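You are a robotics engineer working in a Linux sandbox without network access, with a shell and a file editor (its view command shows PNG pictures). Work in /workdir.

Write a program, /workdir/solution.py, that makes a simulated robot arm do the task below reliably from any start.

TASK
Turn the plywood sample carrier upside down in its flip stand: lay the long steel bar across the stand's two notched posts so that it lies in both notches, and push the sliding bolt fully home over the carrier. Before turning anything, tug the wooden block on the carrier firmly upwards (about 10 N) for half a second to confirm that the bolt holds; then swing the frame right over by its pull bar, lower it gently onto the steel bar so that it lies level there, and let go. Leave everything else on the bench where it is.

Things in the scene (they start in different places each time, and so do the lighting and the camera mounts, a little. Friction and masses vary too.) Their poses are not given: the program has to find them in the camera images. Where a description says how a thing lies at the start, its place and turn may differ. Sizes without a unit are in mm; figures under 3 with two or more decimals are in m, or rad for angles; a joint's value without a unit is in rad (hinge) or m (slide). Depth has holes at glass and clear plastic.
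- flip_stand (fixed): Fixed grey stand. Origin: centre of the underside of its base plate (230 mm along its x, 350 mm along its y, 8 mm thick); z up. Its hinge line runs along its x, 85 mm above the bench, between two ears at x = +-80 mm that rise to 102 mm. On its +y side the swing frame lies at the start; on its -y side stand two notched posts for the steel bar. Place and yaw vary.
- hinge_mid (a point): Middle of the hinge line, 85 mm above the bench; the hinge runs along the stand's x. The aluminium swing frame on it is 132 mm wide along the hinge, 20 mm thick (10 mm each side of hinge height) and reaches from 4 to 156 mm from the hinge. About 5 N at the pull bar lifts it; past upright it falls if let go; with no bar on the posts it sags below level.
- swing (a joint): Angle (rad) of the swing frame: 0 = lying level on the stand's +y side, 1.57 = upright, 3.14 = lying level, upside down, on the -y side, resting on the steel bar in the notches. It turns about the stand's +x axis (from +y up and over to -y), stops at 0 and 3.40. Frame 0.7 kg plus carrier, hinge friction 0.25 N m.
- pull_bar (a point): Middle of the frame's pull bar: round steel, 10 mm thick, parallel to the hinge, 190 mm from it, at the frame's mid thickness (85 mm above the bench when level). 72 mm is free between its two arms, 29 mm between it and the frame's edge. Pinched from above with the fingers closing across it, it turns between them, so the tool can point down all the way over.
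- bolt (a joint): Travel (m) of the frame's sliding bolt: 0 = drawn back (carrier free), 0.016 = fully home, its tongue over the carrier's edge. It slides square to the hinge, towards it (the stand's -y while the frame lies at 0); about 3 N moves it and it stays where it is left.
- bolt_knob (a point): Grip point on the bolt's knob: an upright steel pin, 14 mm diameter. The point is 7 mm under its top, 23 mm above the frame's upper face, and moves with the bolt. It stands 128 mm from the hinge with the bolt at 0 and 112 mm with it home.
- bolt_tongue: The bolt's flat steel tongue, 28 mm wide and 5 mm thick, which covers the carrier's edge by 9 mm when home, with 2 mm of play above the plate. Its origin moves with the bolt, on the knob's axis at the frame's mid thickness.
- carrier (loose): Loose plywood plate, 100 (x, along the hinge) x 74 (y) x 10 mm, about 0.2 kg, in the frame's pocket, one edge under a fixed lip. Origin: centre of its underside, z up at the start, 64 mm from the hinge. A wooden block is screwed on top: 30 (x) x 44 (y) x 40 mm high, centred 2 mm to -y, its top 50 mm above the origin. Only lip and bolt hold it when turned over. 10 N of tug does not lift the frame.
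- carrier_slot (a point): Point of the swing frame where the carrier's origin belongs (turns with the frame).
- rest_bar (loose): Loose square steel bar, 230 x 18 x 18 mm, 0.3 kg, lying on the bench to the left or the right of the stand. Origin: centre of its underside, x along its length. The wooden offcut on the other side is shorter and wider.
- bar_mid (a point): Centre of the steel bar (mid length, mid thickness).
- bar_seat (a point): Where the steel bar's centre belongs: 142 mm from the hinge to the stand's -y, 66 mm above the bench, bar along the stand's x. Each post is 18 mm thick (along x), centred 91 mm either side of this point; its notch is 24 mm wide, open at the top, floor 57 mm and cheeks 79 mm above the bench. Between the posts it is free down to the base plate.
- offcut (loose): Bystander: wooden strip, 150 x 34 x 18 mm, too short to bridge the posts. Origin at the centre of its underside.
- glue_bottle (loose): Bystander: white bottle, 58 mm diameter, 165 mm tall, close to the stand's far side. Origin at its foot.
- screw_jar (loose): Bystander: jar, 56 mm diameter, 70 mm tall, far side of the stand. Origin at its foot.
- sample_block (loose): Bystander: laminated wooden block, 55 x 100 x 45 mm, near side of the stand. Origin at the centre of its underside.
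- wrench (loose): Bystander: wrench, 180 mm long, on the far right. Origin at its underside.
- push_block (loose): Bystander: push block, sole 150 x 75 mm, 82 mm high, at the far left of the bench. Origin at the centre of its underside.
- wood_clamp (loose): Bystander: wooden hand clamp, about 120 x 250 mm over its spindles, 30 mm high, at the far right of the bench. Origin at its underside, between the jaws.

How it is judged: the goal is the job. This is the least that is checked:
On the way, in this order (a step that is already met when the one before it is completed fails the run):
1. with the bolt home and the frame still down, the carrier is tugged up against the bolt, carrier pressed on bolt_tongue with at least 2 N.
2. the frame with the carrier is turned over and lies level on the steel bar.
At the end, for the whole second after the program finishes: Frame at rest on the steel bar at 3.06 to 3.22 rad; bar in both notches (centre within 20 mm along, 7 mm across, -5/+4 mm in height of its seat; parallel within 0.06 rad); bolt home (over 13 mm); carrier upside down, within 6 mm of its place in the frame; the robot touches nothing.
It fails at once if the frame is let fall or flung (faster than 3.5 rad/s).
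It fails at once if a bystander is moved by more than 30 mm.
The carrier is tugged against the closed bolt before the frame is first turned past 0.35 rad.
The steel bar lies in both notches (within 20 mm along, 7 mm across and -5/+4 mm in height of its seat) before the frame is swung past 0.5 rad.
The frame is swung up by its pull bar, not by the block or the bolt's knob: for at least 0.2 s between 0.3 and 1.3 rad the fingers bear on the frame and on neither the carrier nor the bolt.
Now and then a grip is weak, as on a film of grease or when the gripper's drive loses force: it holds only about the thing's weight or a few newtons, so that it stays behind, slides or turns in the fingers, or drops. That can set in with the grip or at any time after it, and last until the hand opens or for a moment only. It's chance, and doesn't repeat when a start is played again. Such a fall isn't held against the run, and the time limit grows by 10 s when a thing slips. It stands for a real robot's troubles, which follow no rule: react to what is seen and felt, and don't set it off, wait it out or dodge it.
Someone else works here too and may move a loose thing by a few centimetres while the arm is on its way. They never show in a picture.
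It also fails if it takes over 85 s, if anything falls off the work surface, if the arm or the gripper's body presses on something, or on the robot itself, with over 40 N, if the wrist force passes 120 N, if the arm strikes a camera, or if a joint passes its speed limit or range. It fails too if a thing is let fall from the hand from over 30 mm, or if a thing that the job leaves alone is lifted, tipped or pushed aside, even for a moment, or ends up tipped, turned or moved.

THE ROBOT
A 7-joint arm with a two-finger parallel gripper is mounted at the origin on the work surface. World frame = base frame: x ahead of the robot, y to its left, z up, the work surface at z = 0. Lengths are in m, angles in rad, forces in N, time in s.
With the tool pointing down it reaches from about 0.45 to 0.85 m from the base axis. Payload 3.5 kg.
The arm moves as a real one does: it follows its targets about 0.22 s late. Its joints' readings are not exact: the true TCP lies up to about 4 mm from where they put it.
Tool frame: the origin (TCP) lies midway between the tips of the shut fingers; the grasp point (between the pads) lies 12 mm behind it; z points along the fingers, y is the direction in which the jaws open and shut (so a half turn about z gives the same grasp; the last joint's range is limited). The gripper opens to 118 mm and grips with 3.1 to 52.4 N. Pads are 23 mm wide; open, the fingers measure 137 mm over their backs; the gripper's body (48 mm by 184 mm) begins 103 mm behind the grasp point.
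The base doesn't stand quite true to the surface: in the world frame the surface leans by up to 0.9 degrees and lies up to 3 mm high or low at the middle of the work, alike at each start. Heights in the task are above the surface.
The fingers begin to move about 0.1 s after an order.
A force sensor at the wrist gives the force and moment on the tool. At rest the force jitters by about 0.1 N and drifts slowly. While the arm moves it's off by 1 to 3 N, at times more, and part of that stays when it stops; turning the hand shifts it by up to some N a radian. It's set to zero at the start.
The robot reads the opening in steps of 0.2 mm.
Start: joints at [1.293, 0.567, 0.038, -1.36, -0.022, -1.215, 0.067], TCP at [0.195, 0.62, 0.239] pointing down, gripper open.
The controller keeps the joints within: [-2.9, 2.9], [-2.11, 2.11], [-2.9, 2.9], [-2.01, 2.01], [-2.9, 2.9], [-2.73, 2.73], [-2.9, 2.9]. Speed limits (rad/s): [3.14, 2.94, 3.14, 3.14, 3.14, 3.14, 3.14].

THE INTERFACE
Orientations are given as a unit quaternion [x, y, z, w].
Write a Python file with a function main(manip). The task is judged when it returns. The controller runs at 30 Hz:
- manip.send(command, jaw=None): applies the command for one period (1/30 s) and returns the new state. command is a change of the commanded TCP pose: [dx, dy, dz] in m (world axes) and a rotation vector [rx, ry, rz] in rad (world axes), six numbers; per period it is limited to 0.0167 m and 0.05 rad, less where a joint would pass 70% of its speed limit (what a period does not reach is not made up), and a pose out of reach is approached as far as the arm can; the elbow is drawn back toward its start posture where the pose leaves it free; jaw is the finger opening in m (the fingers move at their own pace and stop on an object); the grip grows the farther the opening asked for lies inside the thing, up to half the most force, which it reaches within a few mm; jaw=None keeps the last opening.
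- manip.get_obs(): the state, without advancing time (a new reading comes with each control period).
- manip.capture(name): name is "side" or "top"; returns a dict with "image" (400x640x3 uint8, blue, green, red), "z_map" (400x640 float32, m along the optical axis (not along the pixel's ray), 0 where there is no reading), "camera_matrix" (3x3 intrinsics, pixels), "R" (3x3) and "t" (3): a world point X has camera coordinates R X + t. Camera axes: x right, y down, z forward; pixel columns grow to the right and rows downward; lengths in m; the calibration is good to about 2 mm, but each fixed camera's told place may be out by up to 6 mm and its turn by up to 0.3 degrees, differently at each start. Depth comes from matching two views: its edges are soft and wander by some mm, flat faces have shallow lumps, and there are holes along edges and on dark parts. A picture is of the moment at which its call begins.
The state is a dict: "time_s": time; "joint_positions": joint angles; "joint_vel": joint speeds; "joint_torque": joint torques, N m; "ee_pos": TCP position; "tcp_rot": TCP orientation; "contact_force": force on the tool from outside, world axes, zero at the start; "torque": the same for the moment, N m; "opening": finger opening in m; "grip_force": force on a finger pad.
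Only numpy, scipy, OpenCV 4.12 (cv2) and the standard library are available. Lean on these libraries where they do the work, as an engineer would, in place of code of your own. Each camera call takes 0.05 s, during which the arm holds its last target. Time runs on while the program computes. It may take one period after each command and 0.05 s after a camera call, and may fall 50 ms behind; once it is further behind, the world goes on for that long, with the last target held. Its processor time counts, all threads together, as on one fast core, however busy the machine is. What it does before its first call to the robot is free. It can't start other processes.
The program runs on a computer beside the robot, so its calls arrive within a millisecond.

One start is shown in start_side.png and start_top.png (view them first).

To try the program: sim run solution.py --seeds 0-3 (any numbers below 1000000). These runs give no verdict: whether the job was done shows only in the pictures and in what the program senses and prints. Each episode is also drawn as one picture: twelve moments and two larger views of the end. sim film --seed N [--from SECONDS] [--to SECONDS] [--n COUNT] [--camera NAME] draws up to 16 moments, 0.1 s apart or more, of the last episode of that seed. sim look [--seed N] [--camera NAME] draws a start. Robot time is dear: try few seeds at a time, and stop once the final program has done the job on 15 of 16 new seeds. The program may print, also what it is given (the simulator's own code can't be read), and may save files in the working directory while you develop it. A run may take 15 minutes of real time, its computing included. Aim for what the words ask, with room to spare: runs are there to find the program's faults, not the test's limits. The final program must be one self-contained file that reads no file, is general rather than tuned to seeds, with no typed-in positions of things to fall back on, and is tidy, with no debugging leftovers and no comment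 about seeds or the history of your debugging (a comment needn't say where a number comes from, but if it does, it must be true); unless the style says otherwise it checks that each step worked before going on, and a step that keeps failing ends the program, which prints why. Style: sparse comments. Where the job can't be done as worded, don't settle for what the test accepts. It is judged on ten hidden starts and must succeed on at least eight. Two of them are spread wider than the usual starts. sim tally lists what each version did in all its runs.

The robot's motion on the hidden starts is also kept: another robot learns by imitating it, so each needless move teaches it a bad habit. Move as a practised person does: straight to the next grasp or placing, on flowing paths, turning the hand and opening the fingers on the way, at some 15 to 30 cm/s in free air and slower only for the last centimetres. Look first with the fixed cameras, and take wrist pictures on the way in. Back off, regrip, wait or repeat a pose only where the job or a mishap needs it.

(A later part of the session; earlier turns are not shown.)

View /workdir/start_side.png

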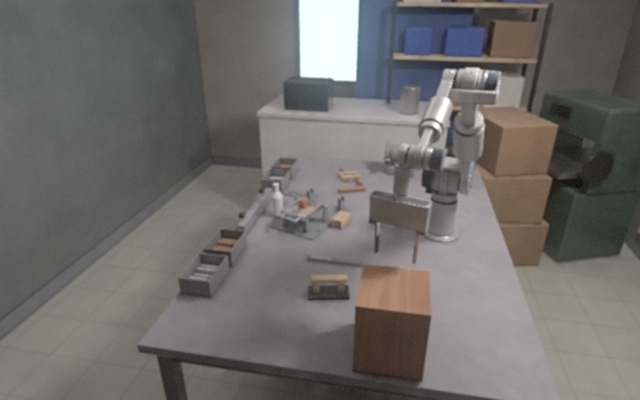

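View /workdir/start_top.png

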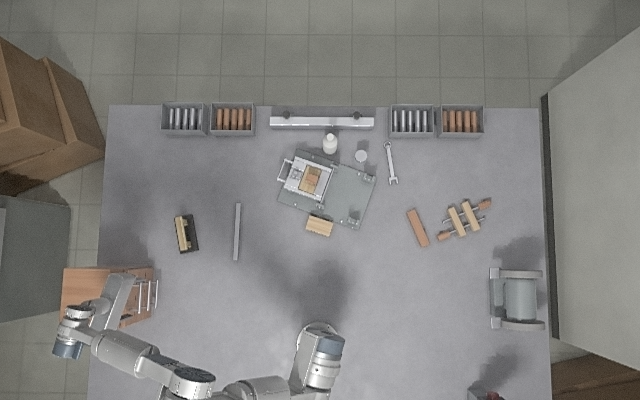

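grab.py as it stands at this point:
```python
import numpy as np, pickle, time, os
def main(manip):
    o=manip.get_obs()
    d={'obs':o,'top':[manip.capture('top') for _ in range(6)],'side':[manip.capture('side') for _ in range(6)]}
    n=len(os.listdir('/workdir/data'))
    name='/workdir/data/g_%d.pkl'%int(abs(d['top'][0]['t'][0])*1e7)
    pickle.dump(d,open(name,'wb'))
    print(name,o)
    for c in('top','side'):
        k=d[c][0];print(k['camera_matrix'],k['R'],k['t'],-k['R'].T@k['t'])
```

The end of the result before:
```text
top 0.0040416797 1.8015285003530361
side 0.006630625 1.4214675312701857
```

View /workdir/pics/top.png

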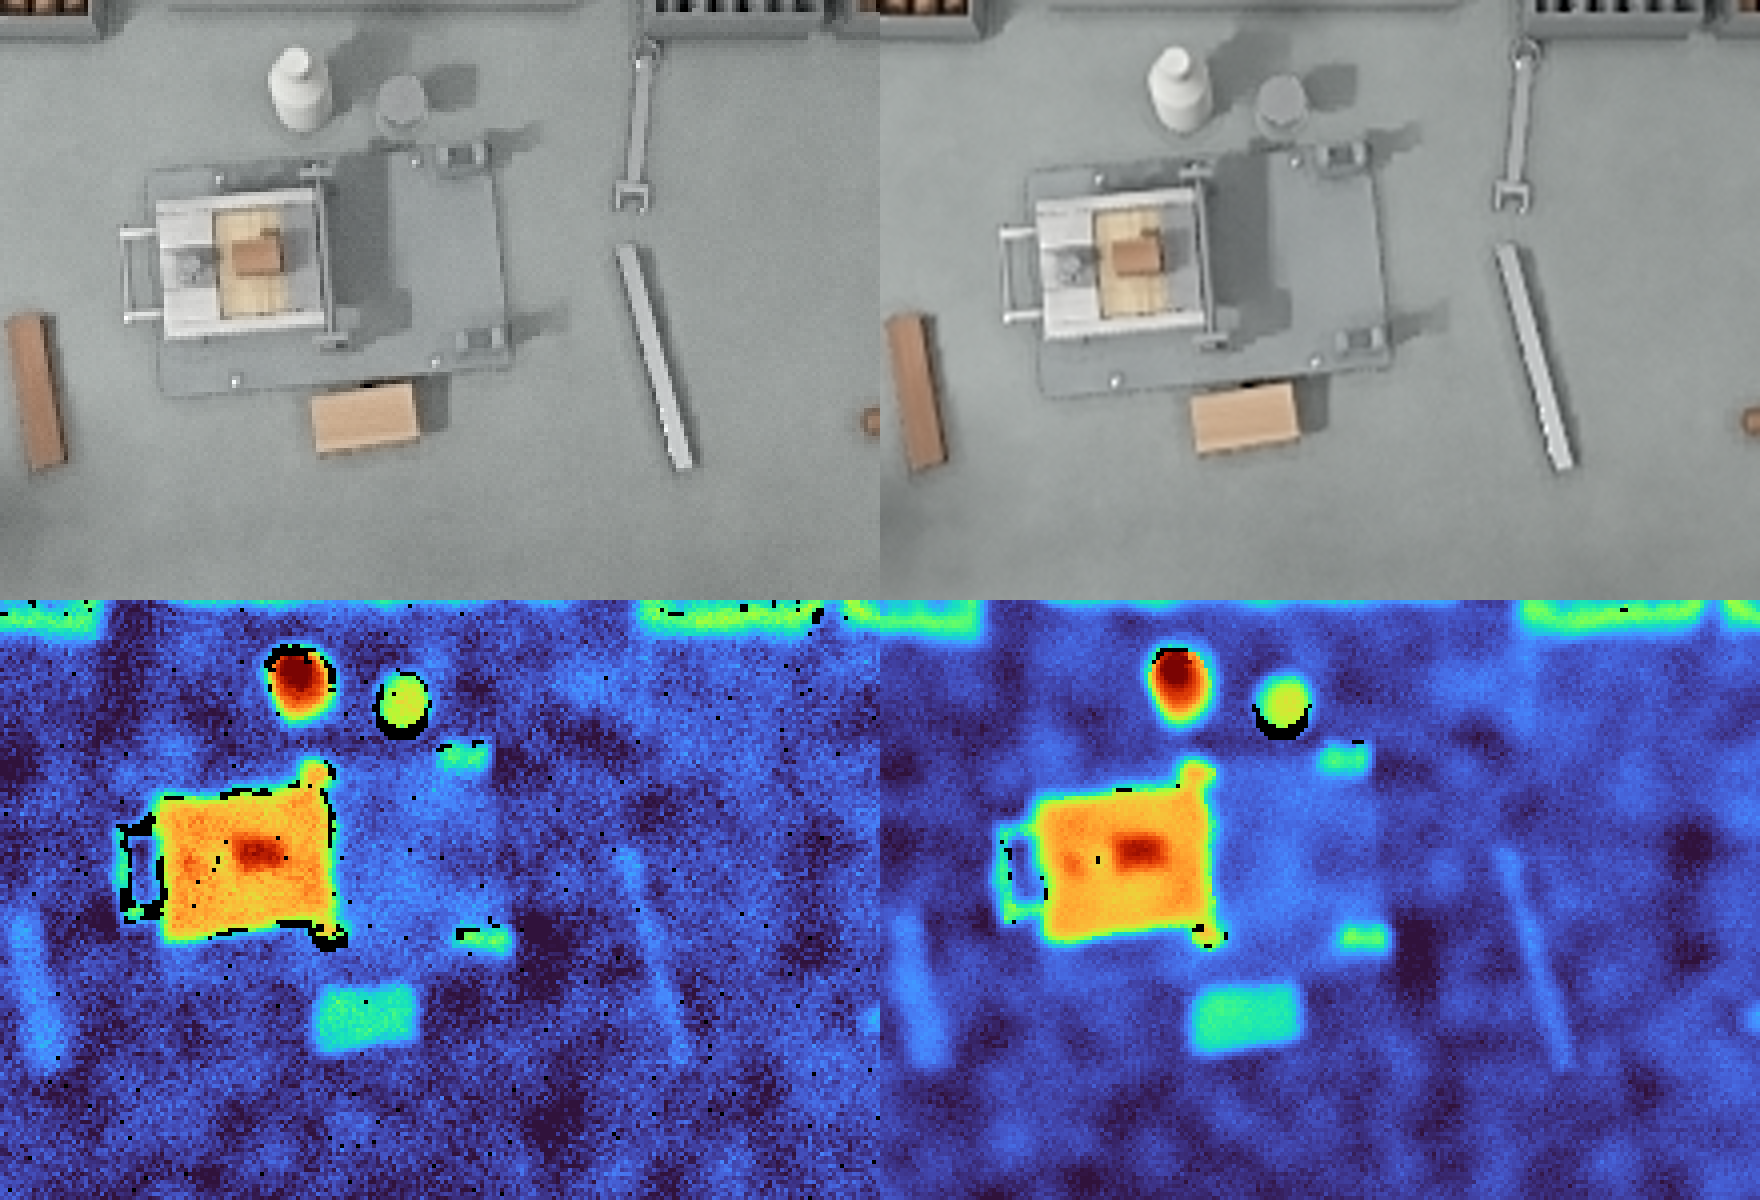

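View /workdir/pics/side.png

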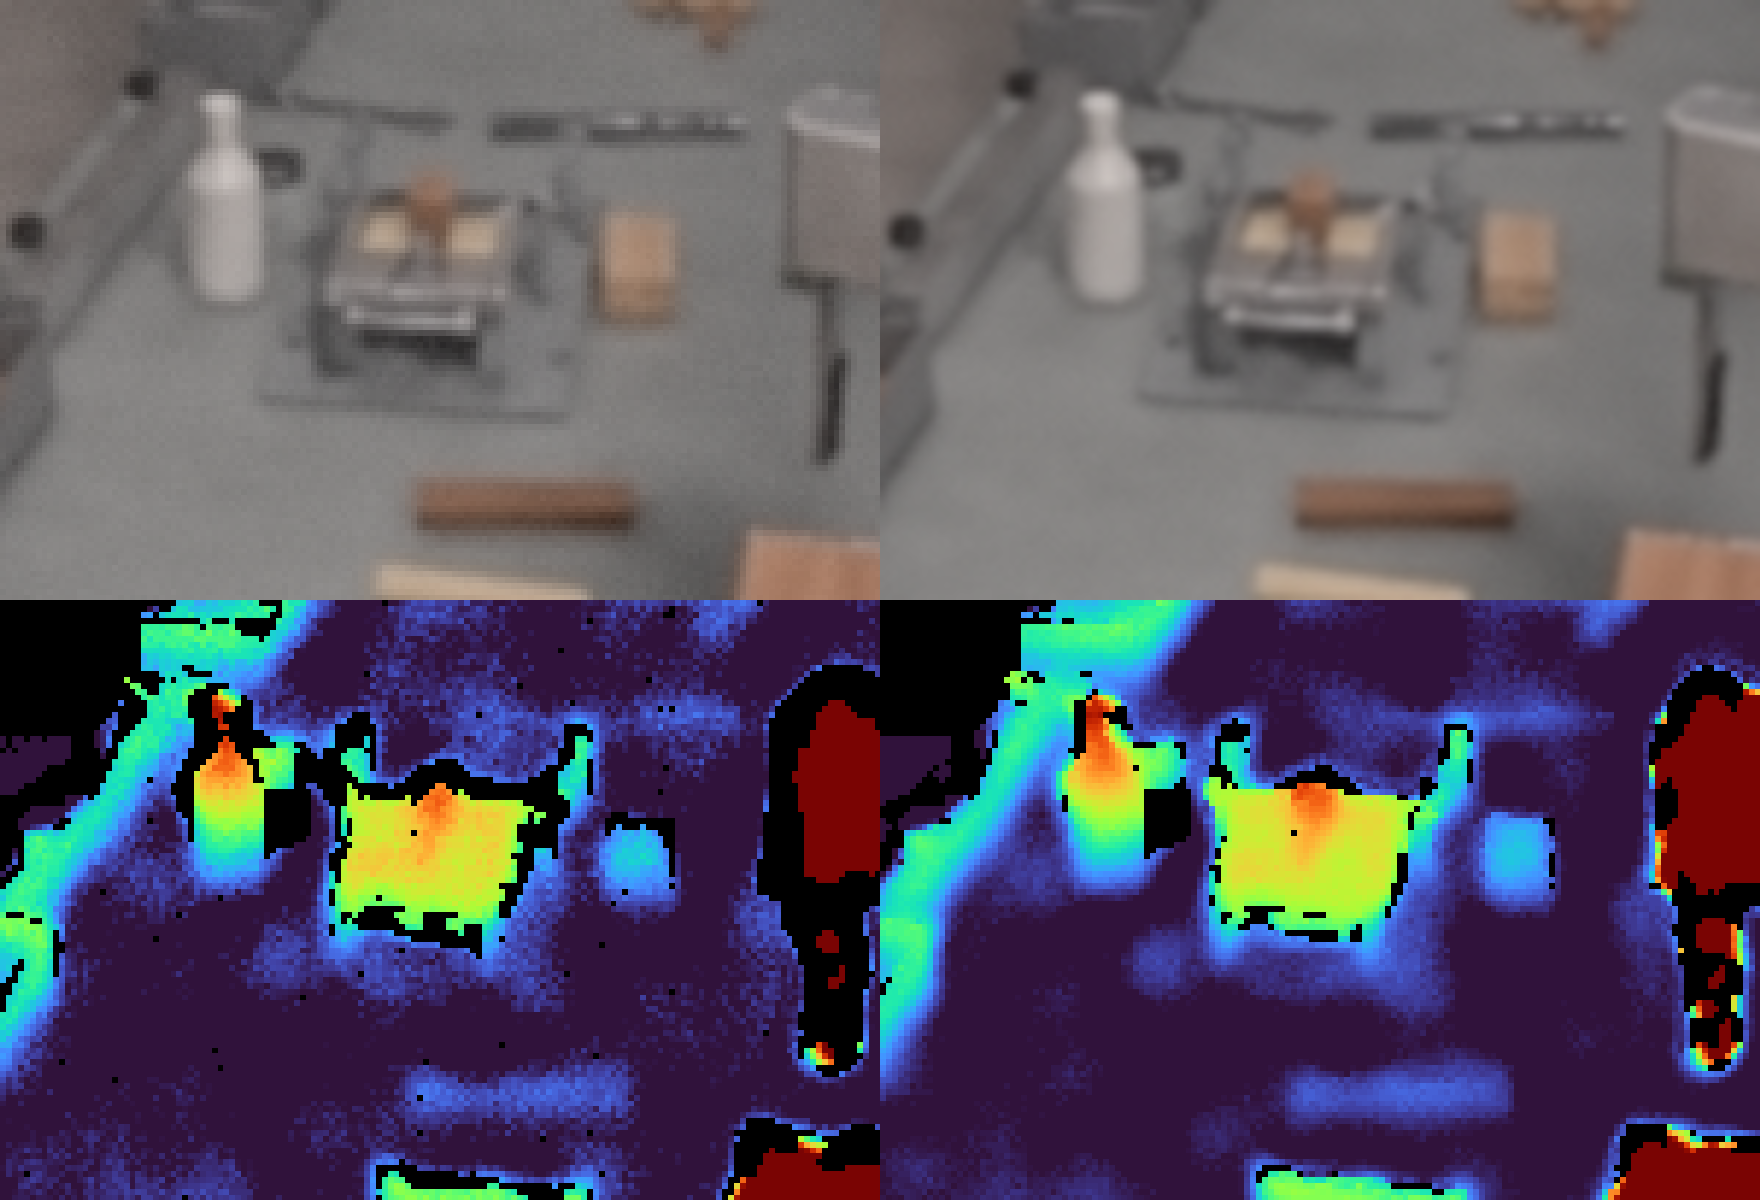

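```bash
cd /workdir; for s in $(seq 2 21); do sim look --seed $s --camera top; done | tail -3; sim look --seed 0 --camera foo; ls pics; python3 -c "
import cv2,glob
for f in glob.glob('pics/*')[:4]: print(f,cv2.imread(f).shape)"
```

```text
picture: /workdir/pics/look_18.png
picture: /workdir/pics/look_19.png
picture: /workdir/pics/look_20.png
look_1.png
look_10.png
look_11.png
look_12.png
look_13.png
look_14.png
look_15.png
look_16.png
look_17.png
look_18.png
look_19.png
look_2.png
look_20.png
look_3.png
look_4.png
look_5.png
look_6.png
look_7.png
look_8.png
look_9.png
side.png
top.png
pics/look_18.png (400, 640, 3)
pics/look_12.png (400, 640, 3)
pics/look_5.png (400, 640, 3)
pics/look_10.png (400, 640, 3)
refused: cameras: side, top
```

```bash
cd /workdir; python3 -c "
import cv2,numpy as np
L=[cv2.resize(cv2.imread(f'pics/look_{i}.png')[100:300,160:500],None,fx=1.45,fy=1.45,interpolation=cv2.INTER_CUBIC) for i in range(1,21)]
cv2.imwrite('pics/m.png',np.vstack([np.hstack(L[i:i+4]) for i in range(0,20,4)]))"
```

View /workdir/pics/m.png

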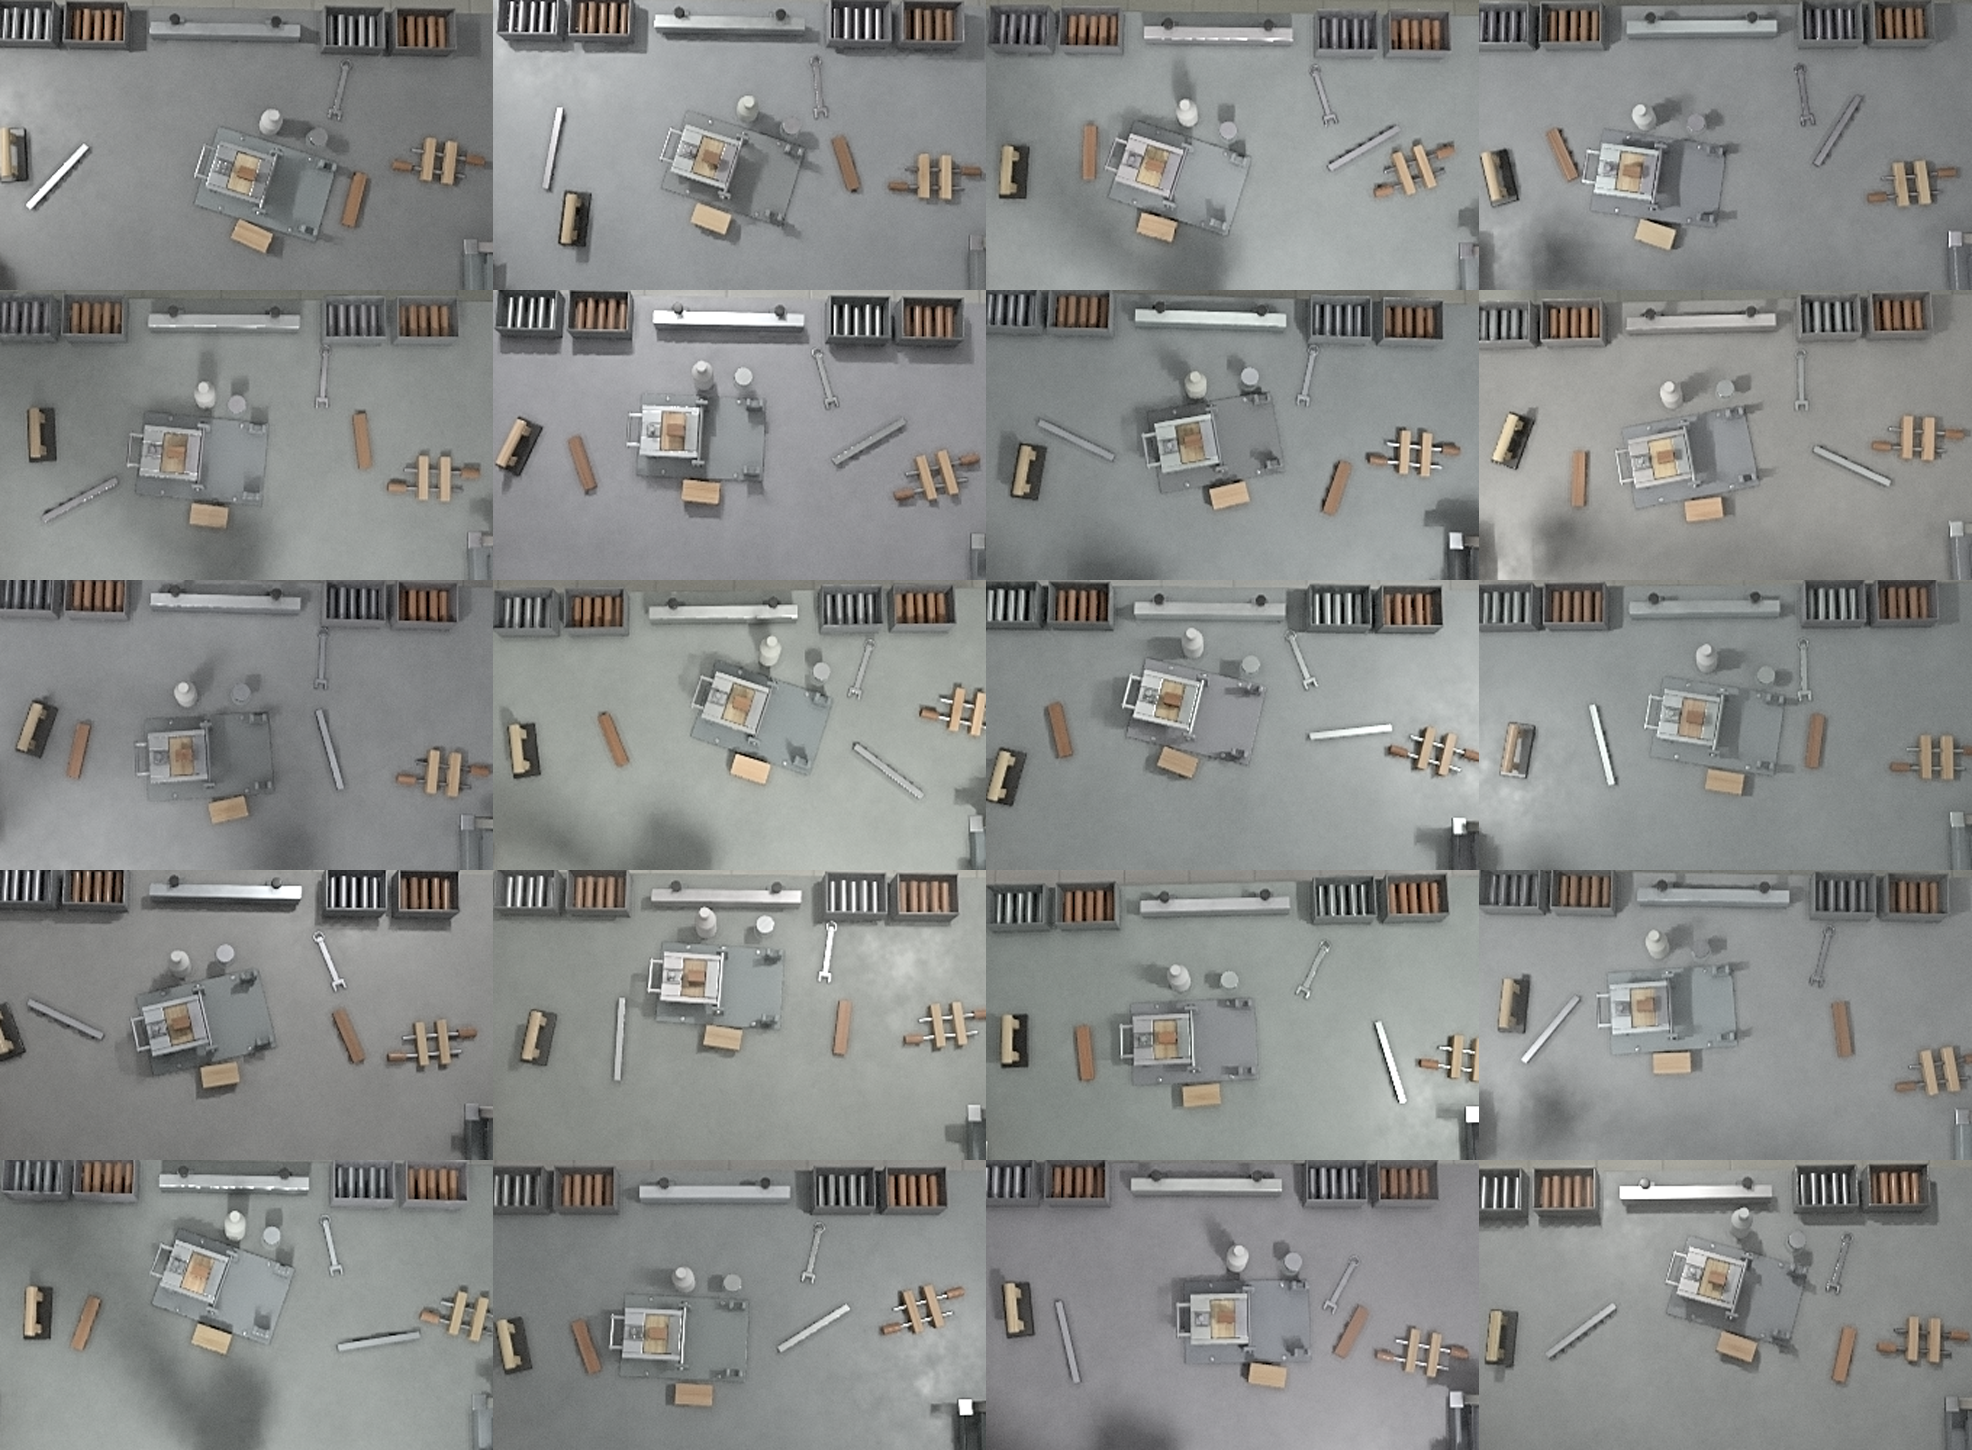

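```bash
cd /workdir; mv data/g_245131.pkl data/s0.pkl; mv data/g_7177.pkl data/s1.pkl; cat > grab.py <<'E'
import numpy as np, pickle
def main(manip):
    d={'obs':manip.get_obs(),'top':[manip.capture('top') for _ in range(4)],'side':[manip.capture('side') for _ in range(2)]}
    name='/workdir/data/g_%d.pkl'%int(abs(d['top'][0]['t'][0])*1e7)
    pickle.dump(d,open(name,'wb'))
    print(name)
E
sim run grab.py --seeds 2-15 > o.txt; python3 - <<'E'
import re,os
t=open('o.txt').read()
for s,f in re.findall(r'seed (\d+):.*?(/workdir/data/g_\d+.pkl)',t,re.S): os.rename(f,f'data/s{s}.pkl')
E
ls data
cat > pl.py <<'E'
import pickle,numpy as np
np.set_printoptions(precision=2,suppress=True)
def cloud(k,z):
    K=k['camera_matrix'];v,u=np.mgrid[:400,:640]
    P=np.stack([(u-K[0,2])/K[0,0]*z,(v-K[1,2])/K[1,1]*z,z],-1)
    return (P-k['t'])@k['R']
for s in range(16):
    d=pickle.load(open(f'data/s{s}.pkl','rb'));o=[]
    for c in('top','side'):
        k=d[c][0];P=cloud(k,k['z_map']).reshape(-1,3)
        P=P[(P[:,0]>.2)&(P[:,0]<.85)&(abs(P[:,1])<.65)&(abs(P[:,2])<.04)]
        A=np.c_[P[:,0]-.6,P[:,1],np.ones(len(P))];m=np.ones(len(P),bool)
        for i in range(5):
            w=np.linalg.lstsq(A[m],P[m,2],rcond=None)[0];r=P[:,2]-A@w;m=abs(r)<2.3*r[m].std()
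        o+=list(w*1e3)+[r[m].std()*1e3]
    print(s,np.array(o),d['obs']['ee_pos']*1e3)
E
python3 pl.py
```

```text
s0.pkl
s1.pkl
s10.pkl
s11.pkl
s12.pkl
s13.pkl
s14.pkl
s15.pkl
s2.pkl
s3.pkl
s4.pkl
s5.pkl
s6.pkl
s7.pkl
s8.pkl
s9.pkl
0 [ 8.8  -3.47  0.64  5.27  0.25 -3.21 -9.7   5.9 ] [194.94 619.77 237.77]
1 [10.85 -0.15 -9.91  5.55  7.22 -5.45 -8.43  5.2 ] [194.94 619.78 237.75]
2 [10.05 -5.47  0.07  5.49 14.97 -4.51 -1.16  5.95] [194.93 619.8  237.76]
3 [  6.94  -8.21   1.85   5.91   2.7  -12.78   7.73   5.1 ] [194.93 619.79 237.76]
4 [ 4.7  -4.8  -1.45  5.48 -1.45 -3.15 -9.51  5.81] [194.94 619.79 237.76]
5 [ 7.95 -4.42 -5.06  5.66  5.59 -2.05  1.47  5.74] [194.93 619.76 237.76]
6 [ 8.9  -9.5  -3.37  5.39 11.3  -5.98  4.04  5.56] [194.97 619.78 237.77]
7 [ 12.98  -6.1  -16.5    5.5    4.46  -3.11   3.23   5.66] [194.95 619.75 237.74]
8 [  8.75  -4.95   8.58   5.5    9.9  -11.11   3.31   5.6 ] [194.96 619.79 237.77]
9 [ 8.31 -4.7  16.14  5.37  8.48 -1.23 -5.07  5.6 ] [194.92 619.82 237.79]
10 [  7.16  -0.74  -8.16   5.72  -3.16  -2.42 -13.07   6.01] [194.94 619.79 237.75]
11 [ 7.3  -6.96  1.44  5.57 11.57 -4.22  4.37  5.01] [194.93 619.77 237.74]
12 [10.91 -1.83  0.24  5.43  3.65 -7.78  4.45  5.76] [194.93 619.78 237.75]
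13 [12.15 -5.73  1.44  5.54  2.97 -5.5   0.32  5.8 ] [194.93 619.79 237.77]
14 [  7.84  -5.86   6.17   5.32   4.74 -11.03  -4.15   5.96] [194.97 619.77 237.75]
15 [ 7.41 -3.18 -4.16  5.56  4.11 -4.89 -2.15  6.04] [194.97 619.78 237.77]
```

```bash
cd /workdir; cat > reg.py <<'E'
import pickle,numpy as np,cv2
from pl import cloud
def ortho(k,x0,x1,y0,y1,z,r=.002):
    X,Y=np.meshgrid(np.arange(x1,x0,-r),np.arange(y1,y0,-r),indexing='ij')
    P=np.stack([X,Y,0*X+z],-1)@k['R'].T+k['t'];p=P@k['camera_matrix'].T;p=(p[...,:2]/p[...,2:]).astype(np.float32)
    return cv2.remap(k['image'],p,None,cv2.INTER_CUBIC)
ref={};out=[]
for s in range(16):
    d=pickle.load(open(f'data/s{s}.pkl','rb'));k=d['top'][0];o=[]
    for n,b in enumerate([(.9,1.08,.25,.7,.04),(.9,1.08,-.7,-.25,.04),(.05,.35,.45,.75,.45)]):
        g=ortho(k,*b).mean(2).astype(np.float32);g=cv2.GaussianBlur(g,(0,0),1.5)-cv2.GaussianBlur(g,(0,0),6)
        ref.setdefault(n,g)
        m=cv2.matchTemplate(g,ref[n][14:-14,14:-14],cv2.TM_CCOEFF_NORMED);m=cv2.resize(m,None,fx=8,fy=8,interpolation=cv2.INTER_CUBIC)
        i,j=np.unravel_index(m.argmax(),m.shape);o+=[-(i/8-14.44)*2,-(j/8-14.44)*2]
    P=cloud(k,k['z_map']).reshape(-1,3)
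    P=P[(P[:,0]>-.3)&(P[:,0]<.9)&(abs(P[:,1])<.85)&(abs(P[:,2])<.04)]
    A=np.c_[P[:,0]-.6,P[:,1],np.ones(len(P))];m=np.ones(len(P),bool)
    for i in range(5):
        w=np.linalg.lstsq(A[m],P[m,2],rcond=None)[0];r=P[:,2]-A@w;m=abs(r)<2.3*r[m].std()
    out.append(o+list(w*1e3))
out=np.array(out);print(out-out.mean(0));print(out.mean(0),out.std(0));print(np.corrcoef(out.T))
E
python3 reg.py | tail -27
```

```text
15 [ 7.41 -3.18 -4.16  5.56  4.11 -4.89 -2.15  6.04] [194.97 619.78 237.77]
[[  5.59   0.02   4.45  -0.14   5.23   3.34  -0.26   1.22   1.29]
 [ -7.66  11.02  -6.55  12.86  -5.27  10.59  -0.31   4.66  -9.27]
 [ 10.09   3.27  11.2    0.11   6.98   6.59   3.8   -0.38   0.75]
 [  0.84  -4.73   3.45  -5.14   2.23  -1.16  -1.32  -2.99   2.72]
 [ -5.16  -5.23 -10.3   -2.89   0.48  -1.66  -2.53  -0.36  -0.76]
 [ -1.41  -2.73  -3.05  -1.14   2.23   3.84   0.04   0.27  -4.28]
 [ -4.66  -3.48  -2.55  -3.39  -7.52  -5.41   0.45  -4.63  -2.7 ]
 [ -0.66  -1.23   3.7   -1.39  -2.02  -3.91   3.56  -1.19 -15.6 ]
 [  0.34  -5.23  -3.8   -5.39   0.98   2.09  -0.35  -0.21   9.36]
 [  7.34   0.77   5.95   0.36   8.48   4.59   0.2   -0.68  16.92]
 [ -1.41  -0.98  -3.55   0.61   0.98   4.09  -2.     3.9   -7.14]
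 [-11.16  -2.48  -8.55  -1.39  -8.27   0.34  -2.82  -1.59   2.05]
 [  4.84   1.27   1.2    0.86   2.48   6.34   1.94   2.69   0.99]
 [  7.09   3.77   8.95   0.86   3.73   5.84   2.96  -0.63   2.28]
 [ -3.16   3.52  -0.05   2.86  -9.27 -19.66  -0.37  -1.52   7.08]
 [ -0.91   2.52  -0.55   2.36  -1.52 -15.91  -2.99   1.44  -3.7 ]]
[-5.71 -0.14 -4.57  0.27 -5.35 -3.21  9.17 -4.68 -0.98] [5.64 4.13 5.88 4.04 5.15 7.85 2.08 2.31 7.35]
[[ 1.    0.12  0.89 -0.15  0.85  0.29  0.62  0.04  0.36]
 [ 0.12  1.    0.25  0.94 -0.07  0.14  0.28  0.54 -0.16]
 [ 0.89  0.25  1.   -0.07  0.61  0.12  0.72 -0.17  0.22]
 [-0.15  0.94 -0.07  1.   -0.21  0.15  0.04  0.66 -0.28]
 [ 0.85 -0.07  0.61 -0.21  1.    0.54  0.34  0.2   0.31]
 [ 0.29  0.14  0.12  0.15  0.54  1.    0.33  0.41 -0.03]
 [ 0.62  0.28  0.72  0.04  0.34  0.33  1.   -0.11 -0.11]
 [ 0.04  0.54 -0.17  0.66  0.2   0.41 -0.11  1.   -0.29]
 [ 0.36 -0.16  0.22 -0.28  0.31 -0.03 -0.11 -0.29  1.  ]]
```

```bash
cd /workdir; cat > vis.py <<'E'
import cv2
import numpy as np
from scipy import ndimage, optimize
from scipy.spatial.transform import Rotation

BENCH = Rotation.from_rotvec([-0.0047, -0.0090, 0.0])


def axes(yaw):
    return Rotation.from_euler("z", yaw).as_matrix()


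class View:
    def __init__(self, shots, like=None):
        shot = shots[0]
        self.K = shot["camera_matrix"]
        self.image = np.mean([s["image"] for s in shots], 0, dtype=np.float32)
        self.grey = cv2.cvtColor(self.image, cv2.COLOR_BGR2GRAY)
        depth = np.array([s["z_map"] for s in shots])
        self.depth = depth.sum(0) / np.maximum((depth > 0).sum(0), 1).astype(np.float32)
        self.R = shot["R"] @ BENCH.as_matrix()
        self.eye = -self.R.T @ shot["t"]
        v, u = np.indices(self.depth.shape)
        rays = np.dstack([u, v, np.ones_like(u)]) @ np.linalg.inv(self.K).T
        p = (self.eye + rays @ self.R * self.depth[..., None])[::2, ::2].reshape(-1, 3)
        p = p[(abs(p[:, 2]) < 0.05)]
        A = np.c_[p[:, :2] - self.eye[:2], np.ones(len(p))]
        keep = np.ones(len(p), bool)
        for _ in range(6):
            plane = np.linalg.lstsq(A[keep], p[keep, 2], rcond=None)[0]
            off = p[:, 2] - A @ plane
            keep = abs(off) < 2.3 * off[keep].std()
        self.plane=plane
        self.R = self.R @ Rotation.from_rotvec([plane[1], -plane[0], 0]).as_matrix()
        self.rays = (rays @ self.R * self.eye[2] / (self.eye[2] - plane[2])).astype(np.float32)
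        self.height = np.where(self.depth > 0, self.eye[2] + self.rays[..., 2] * self.depth, np.nan).astype(np.float32)

    def sample(self, layer, points):
        p = (points - self.eye) @ (self.K @ self.R).T
        return cv2.remap(layer, (p[..., :2] / p[..., 2:]).astype(np.float32), None, cv2.INTER_LINEAR)
E
cat > t1.py <<'E'
from vis import *
import pickle
def grid(x0,x1,y0,y1,z,r):
    X,Y=np.meshgrid(np.arange(x1,x0,-r),np.arange(y1,y0,-r),indexing='ij');return np.dstack([X,Y,0*X+z])
def box(P,x,y,hx,hy,s):
    from scipy.special import expit
    return expit((hx-abs(P[...,0]-x))/s)*expit((hy-abs(P[...,1]-y))/s)
def coarse(v):
    G=grid(.35,.95,-.4,.45,.095,.004)
    h=v.sample(v.height,G)
    m=cv2.morphologyEx(((h>.07)&(h<.15)).astype(np.uint8),cv2.MORPH_CLOSE,np.ones((3,3)))
    m=cv2.morphologyEx(m,cv2.MORPH_OPEN,cv2.getStructuringElement(cv2.MORPH_ELLIPSE,(9,9)))
    n,l,st,c=cv2.connectedComponentsWithStats(m)
    i=1+np.argmin(abs(st[1:,4]*16-132*155))
    c,sz,a=cv2.minAreaRect(G[l==i][:,:2].astype(np.float32))
    yaw=(np.radians(a)+np.pi/4)%(np.pi/2)-np.pi/4
    return np.r_[c,0]-axes(yaw)@[0,.078,0],yaw
if __name__=='__main__':
  V=[View(pickle.load(open(f'data/s{s}.pkl','rb'))['top']) for s in range(16)]
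  Q=[np.r_[o[:2],y] for o,y in map(coarse,V)];Q0=np.array(Q)
  g=grid(-.075,.075,-.01,.2,.093,.002)
  S=lambda v,q,g,l:v.sample(l,g@axes(q[2]).T+[q[0],q[1],0])
  HP=[cv2.GaussianBlur(v.image,(0,0),.6)-cv2.GaussianBlur(v.image,(0,0),3) for v in V]
  for it in range(4):
    T=np.mean([S(v,q,g,h) for v,q,h in zip(V,Q,HP)],0)
    Q=[optimize.minimize(lambda q:-np.corrcoef(S(v,q,g,h).ravel(),T.ravel())[0,1],q,method='Nelder-Mead',options=dict(initial_simplex=q+np.r_[np.zeros((1,3)),np.diag([.003,.003,.02])],xatol=1e-4)).x for v,q,h in zip(V,Q,HP)]
  np.set_printoptions(precision=4,suppress=True);print(np.c_[Q,Q-Q0,[v.plane for v in V]]);np.save('Q.npy',Q)
  out=[]
  for z in(.095,.079):
    g=grid(-.14,.14,-.2,.22,z,.0005)
    im=np.clip((np.mean([S(v,q,g,v.image) for v,q in zip(V,Q)],0)-80)*1.8,0,255).astype(np.uint8)
    h=np.nanmean([S(v,q,g,v.height) for v,q in zip(V,Q)],0)
    h=cv2.applyColorMap(np.clip(np.nan_to_num(h)/.14*255,0,255).astype(np.uint8),cv2.COLORMAP_TURBO)
    for a in(im,h):
        for i in range(0,560,40):
            for j in range(0,840,40): cv2.circle(a,(j,i),3 if (i,j)==(280,440) else 1,(0,0,255),-1)
    out.append(np.hstack([im,h]))
  cv2.imwrite('pics/m.png',np.vstack(out))
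E
python3 t1.py
```

View /workdir/pics/m.png

```text
[[ 0.5965  0.0443  0.0851  0.0009  0.0018 -0.0056 -0.0005  0.001  -0.0053]
 [ 0.5334 -0.1157 -0.2417  0.0054 -0.001   0.0313 -0.0008  0.0047 -0.016 ]
 [ 0.4565 -0.1201 -0.291   0.0006  0.0015  0.0005  0.0031 -0.0004 -0.007 ]
 [ 0.4804 -0.0208 -0.2935  0.0013 -0.0002  0.0283 -0.0015 -0.0029 -0.0035]
 [ 0.4761  0.0971 -0.3006 -0.0012  0.0002  0.0091 -0.003  -0.0004 -0.0068]
 [ 0.4621  0.1198 -0.156  -0.0017  0.0002  0.0006 -0.0003  0.0003 -0.0109]
 [ 0.4987  0.0574 -0.0841 -0.0063 -0.0003 -0.0366  0.0002 -0.0047 -0.0095]
 [ 0.5478  0.0643 -0.0255 -0.0022  0.0003 -0.0255  0.0031 -0.0012 -0.0233]
 [ 0.5428 -0.0293  0.1964 -0.001  -0.0009 -0.0111 -0.0008  0.      0.0026]
 [ 0.512   0.0413  0.1568  0.0002  0.0017  0.0325  0.0003 -0.0007  0.0103]
 [ 0.453   0.0274  0.0947  0.0021 -0.0025  0.0115 -0.0019  0.0037 -0.0134]
 [ 0.5845 -0.1073 -0.3288 -0.0002 -0.0015 -0.007  -0.0035 -0.0015 -0.0037]
 [ 0.5966  0.0311 -0.2317  0.0002 -0.0024 -0.0242  0.0016  0.003  -0.0063]
 [ 0.5518 -0.0318 -0.1722  0.0009  0.0026 -0.      0.0031 -0.0003 -0.0052]
 [ 0.5201  0.0511  0.2498 -0.0001 -0.0001  0.0048 -0.0005 -0.0017  0.0006]
 [ 0.6377  0.0112 -0.0574  0.001  -0.0001  0.007  -0.0039  0.0018 -0.0096]]
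```

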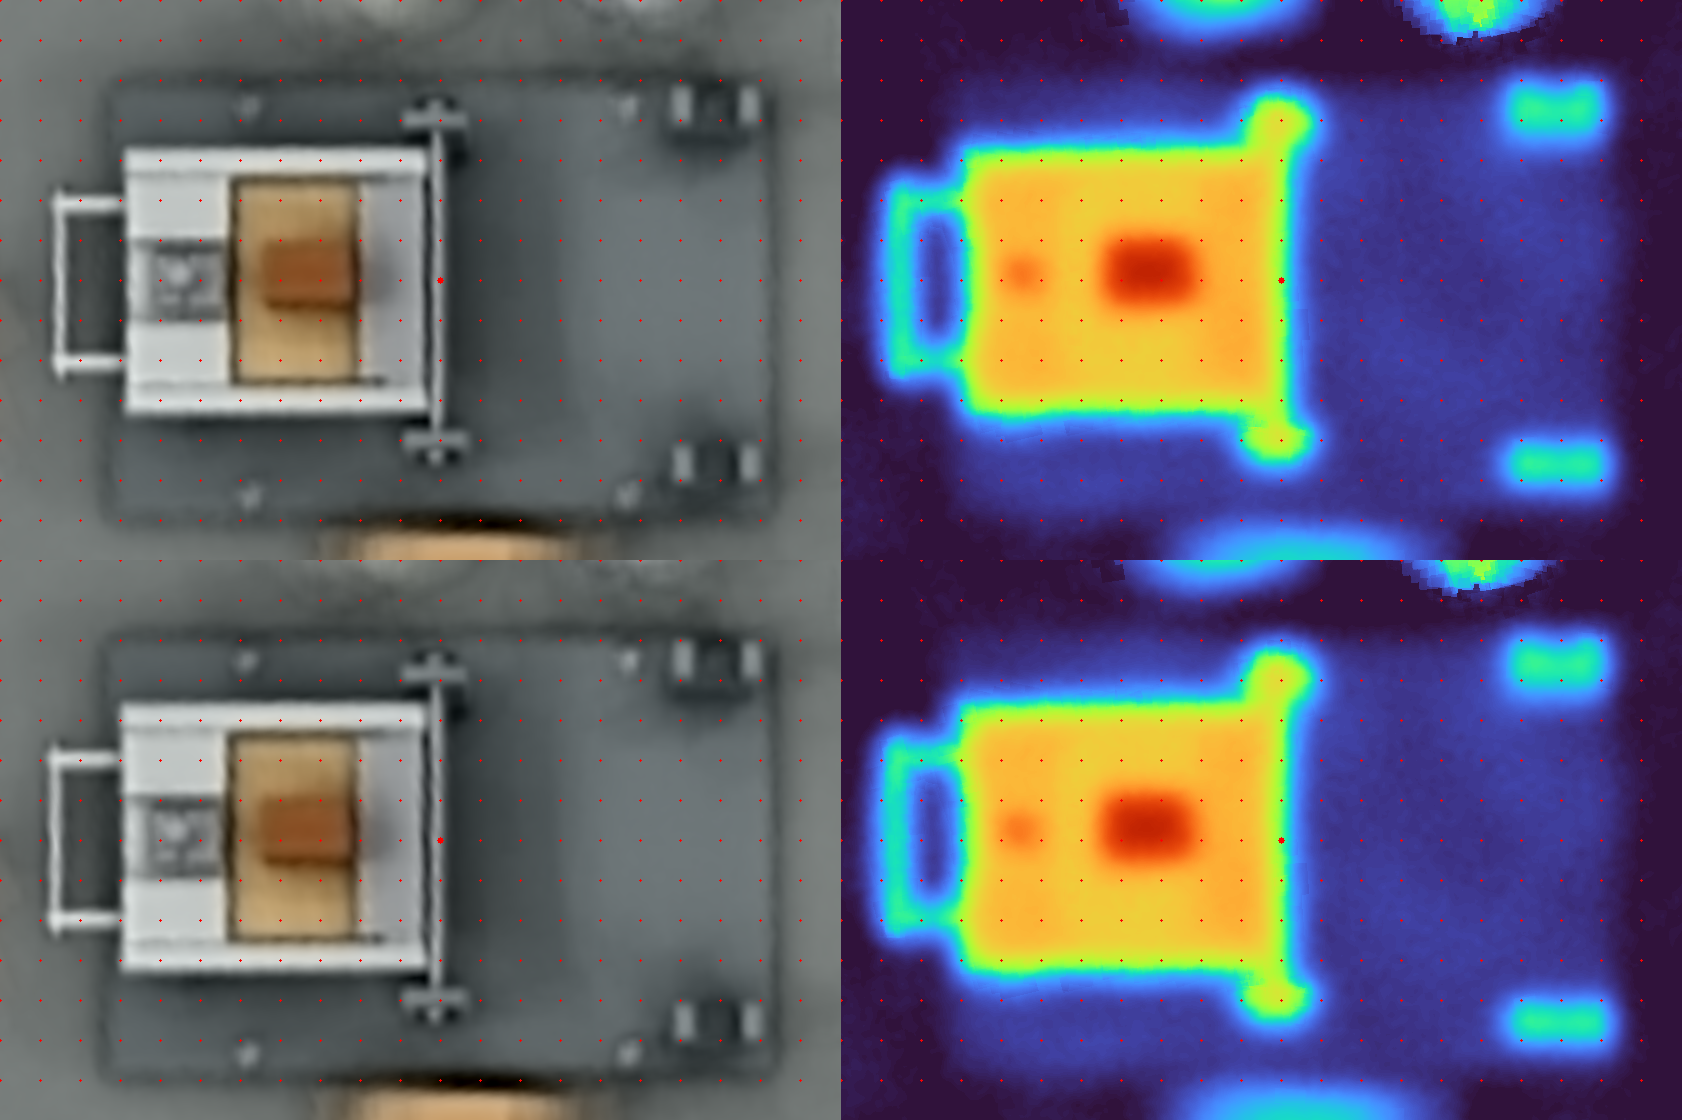

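```bash
cd /workdir; cat >> vis.py <<'E'


class Failure(Exception):
    pass


def grid(xs, ys, z):
    x, y = np.meshgrid(xs, ys, indexing="ij")
    return np.dstack([x, y, np.full_like(x, z)])


def place(pose, points):
    return np.asarray(points) @ axes(pose[2]).T + [pose[0], pose[1], 0]


def outline(x, y, half_x, half_y, z, gap=0.0025):
    """Pairs of points just inside and just outside a level rectangle."""
    pairs = []
    for s in (-1, 1):
        for u in np.linspace(-1, 1, int(half_x / 0.002) + 3)[1:-1]:
            pairs.append([[x + u * half_x, y + s * (half_y + d), z] for d in (-gap, gap)])
        for u in np.linspace(-1, 1, int(half_y / 0.002) + 3)[1:-1]:
            pairs.append([[x + s * (half_x + d), y + u * half_y, z] for d in (-gap, gap)])
    return np.array(pairs)


STAND_EDGES = np.vstack(
    [outline(0, 0.080, 0.066, 0.076, 0.095), outline(0, 0.190, 0.044, 0.003, 0.089), outline(0, 0, 0.075, 0.003, 0.089)]
    + [outline(s * 0.040, 0.173, 0.004, 0.017, 0.090) for s in (-1, 1)]
    + [outline(s * 0.080, 0, 0.004, 0.016, 0.102) for s in (-1, 1)]
    + [outline(s * 0.091, -0.142 + d, 0.009, 0.005, 0.079) for s in (-1, 1) for d in (-0.017, 0.017)])


def maximise(score, start, steps):
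    simplex = start + np.vstack([np.zeros(len(steps)), np.diag(steps)])
    fit = optimize.minimize(lambda q: -score(q), start, method="Nelder-Mead",
                            options=dict(initial_simplex=simplex, xatol=2e-4, fatol=1e-2))
    return fit.x, -fit.fun


def find_stand(view):
    cell = 0.004
    points = grid(np.arange(0.25, 0.92, cell), np.arange(-0.5, 0.55, cell), 0.095)
    height = view.sample(view.height, points)
    mask = cv2.morphologyEx(np.uint8((height > 0.07) & (height < 0.16)), cv2.MORPH_CLOSE, np.ones((4, 4)))
    mask = cv2.morphologyEx(mask, cv2.MORPH_OPEN, cv2.getStructuringElement(cv2.MORPH_ELLIPSE, (11, 11)))
    labels, count = ndimage.label(mask)
    boxes = [cv2.minAreaRect(np.float32(points[labels == i + 1][:, :2])) for i in range(count)]
    centre, size, angle = min(boxes, key=lambda b: np.linalg.norm(np.sort(b[1]) - [0.132, 0.155]))

    def contrast(pose):
        grey = view.sample(view.grey, place(pose, STAND_EDGES))
        return np.tanh((grey[:, 0] - grey[:, 1]) / 40).mean()

    starts = [np.r_[place([*centre, yaw], [dx, dy - 0.080, 0])[:2], yaw]
              for yaw in np.add.outer(np.radians(angle + 90 * np.arange(-2, 2)), [-0.06, -0.03, 0, 0.03, 0.06]).ravel()
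              for dx in (-0.004, 0, 0.004) for dy in (-0.004, 0, 0.004)]
    return maximise(contrast, max(starts, key=contrast), [0.002, 0.002, 0.015])


def bar_search(view, centre, reach, yaws, z=0.018):
    cell = 0.004
    span = np.arange(-reach, reach + cell / 2, cell)
    points = grid(centre[0] + span, centre[1] + span, z)
    colour = view.sample(view.image, points)
    height = view.sample(view.height, points)
    wood = (colour[..., 2] - colour[..., 0]) > 0.2 * colour[..., 2]
    layers = np.float32(np.dstack([colour.mean(2), np.clip(np.nan_to_num(height - z, nan=-0.01), -0.03, 0.015), wood | (abs(height - z) > 0.03)]))
    n = len(span)
    found = []
    for yaw in yaws:
        turn = cv2.getRotationMatrix2D(((n - 1) / 2, (n - 1) / 2), -np.degrees(yaw), 1)
        grey, rise, other = cv2.split(cv2.blur(cv2.warpAffine(layers, turn, (n, n), borderValue=(0, 0, 1)), (1, 11)))
        side = lambda a, k: np.roll(a, k, 1)
        ridge = np.minimum(rise - np.maximum(side(rise, 5), side(rise, -5)), 0.012) / 0.012
        edges = sum(np.minimum(abs(side(grey, s) - side(grey, 3 * s)), 20) for s in (-1, 1)) / 40
        score = cv2.blur(ridge + edges - 2 * other, (1, 53))
        i, j = np.unravel_index(score.argmax(), score.shape)
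        found.append((score[i, j], *place([*centre[:2], yaw], [span[i], span[j], 0])[:2], yaw))
    return np.array(sorted(found, reverse=True))
E
cat > t2.py <<'E'
from vis import *
import pickle,time
cv2.setNumThreads(1)
np.set_printoptions(precision=4,suppress=True,linewidth=200)
Q=np.load('Q.npy');out=[];B=[]
for s in range(16):
    d=pickle.load(open(f'data/s{s}.pkl','rb'))['top'][:2]
    t0=time.time();v=View(d);t1=time.time();q,sc=find_stand(v);t2=time.time()
    f=bar_search(v,[.5,0],.8,np.radians(np.arange(-90,90,3)));t3=time.time()
    sec=[g for g in f if np.hypot(*(g[1:3]-f[0,1:3]))>.1][0]
    print(s,axes(q[2]).T@(q-Q[s]),round(sc,2),f[0],sec,np.diff([t0,t1,t2,t3]).round(2));B.append(f[0,1:])
    g=place(f[0,1:],grid(np.arange(-.15,.15,.0007),np.arange(-.04,.04,.0007),.018))
    im=np.clip(v.sample(v.image,g),0,255).astype(np.uint8);h=cv2.applyColorMap(np.clip((np.nan_to_num(v.sample(v.height,g))+.01)/.04*255,0,255).astype(np.uint8),cv2.COLORMAP_TURBO)
    out.append(np.vstack([im,h]))
cv2.imwrite('pics/m.png',np.hstack(out));np.save('B.npy',B)
E
python3 t2.py
```

View /workdir/pics/m.png

```text
0 [-0.0006  0.0022 -0.002 ] 0.61 [ 1.8419  0.5096 -0.276   0.2094] [ 1.6754  0.964  -0.024  -1.5708] [0.03 0.04 0.25]
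1 [-0.0008  0.0023 -0.0038] 0.57 [1.9408 0.4447 0.2558 0.8901] [ 1.5109  0.956   0.8    -1.5708] [0.03 0.03 0.22]
2 [-0.0002  0.0012  0.0065] 0.56 [ 1.7187  0.4696  0.4518 -0.6807] [ 1.32    0.964   0.8    -1.5708] [0.02 0.03 0.22]
3 [-0.0004  0.0017  0.0029] 0.67 [ 1.7396  0.5237  0.4822 -0.1571] [1.256  0.9653 0.7767 1.5184] [0.02 0.03 0.21]
4 [0.0002 0.0025 0.0024] 0.64 [ 1.8354  0.5678 -0.4135 -1.0472] [ 1.3682  0.96    0.012  -1.5708] [0.02 0.04 0.24]
5 [-0.0009  0.0024 -0.0001] 0.67 [ 1.8757  0.5855 -0.3751 -0.576 ] [ 1.1811  0.956   0.008  -1.5708] [0.02 0.04 0.27]
6 [-0.0001  0.0021  0.0034] 0.6 [ 1.7869  0.3807  0.3927 -1.0996] [ 1.4694  0.956   0.8    -1.5708] [0.02 0.03 0.24]
7 [-0.0002  0.0023  0.0062] 0.65 [ 1.9086  0.5489 -0.3967 -1.0472] [ 1.0503  0.944   0.312  -1.5708] [0.02 0.03 0.19]
8 [-0.0011  0.0023 -0.0027] 0.62 [1.7236 0.536  0.3562 1.1519] [ 1.3728  0.964  -0.004  -1.5708] [0.02 0.04 0.19]
9 [-0.0006  0.002   0.002 ] 0.63 [ 1.6187  0.4683 -0.4058  1.0996] [ 1.4032  0.968  -0.04   -1.5708] [0.03 0.03 0.18]
10 [-0.0006  0.0021 -0.0017] 0.5 [ 1.8824  0.4812 -0.3047  0.3142] [ 1.2491  0.96   -0.072  -1.5708] [0.02 0.03 0.2 ]
11 [-0.001   0.0018 -0.0015] 0.61 [ 1.781   0.428  -0.4512  0.8901] [ 1.2063  0.956  -0.8    -1.5708] [0.02 0.04 0.2 ]
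12 [0.0001 0.0034 0.0039] 0.71 [ 1.7965  0.5422 -0.4018 -1.4661] [ 1.0246  0.7593 -0.248   0.4189] [0.02 0.03 0.21]
13 [-0.0004  0.0018  0.0011] 0.62 [1.8946 0.5075 0.2919 0.2094] [ 1.2179  0.96    0.8    -1.5708] [0.02 0.03 0.19]
14 [-0.0004  0.0024  0.0049] 0.66 [1.8178 0.5161 0.4394 1.1519] [ 1.0812  0.948   0.62   -1.5708] [0.02 0.03 0.19]
15 [-0.0004  0.0025  0.0039] 0.69 [1.8329 0.488  0.292  0.    ] [ 1.4819  0.964   0.8    -1.5708] [0.02 0.03 0.22]
```

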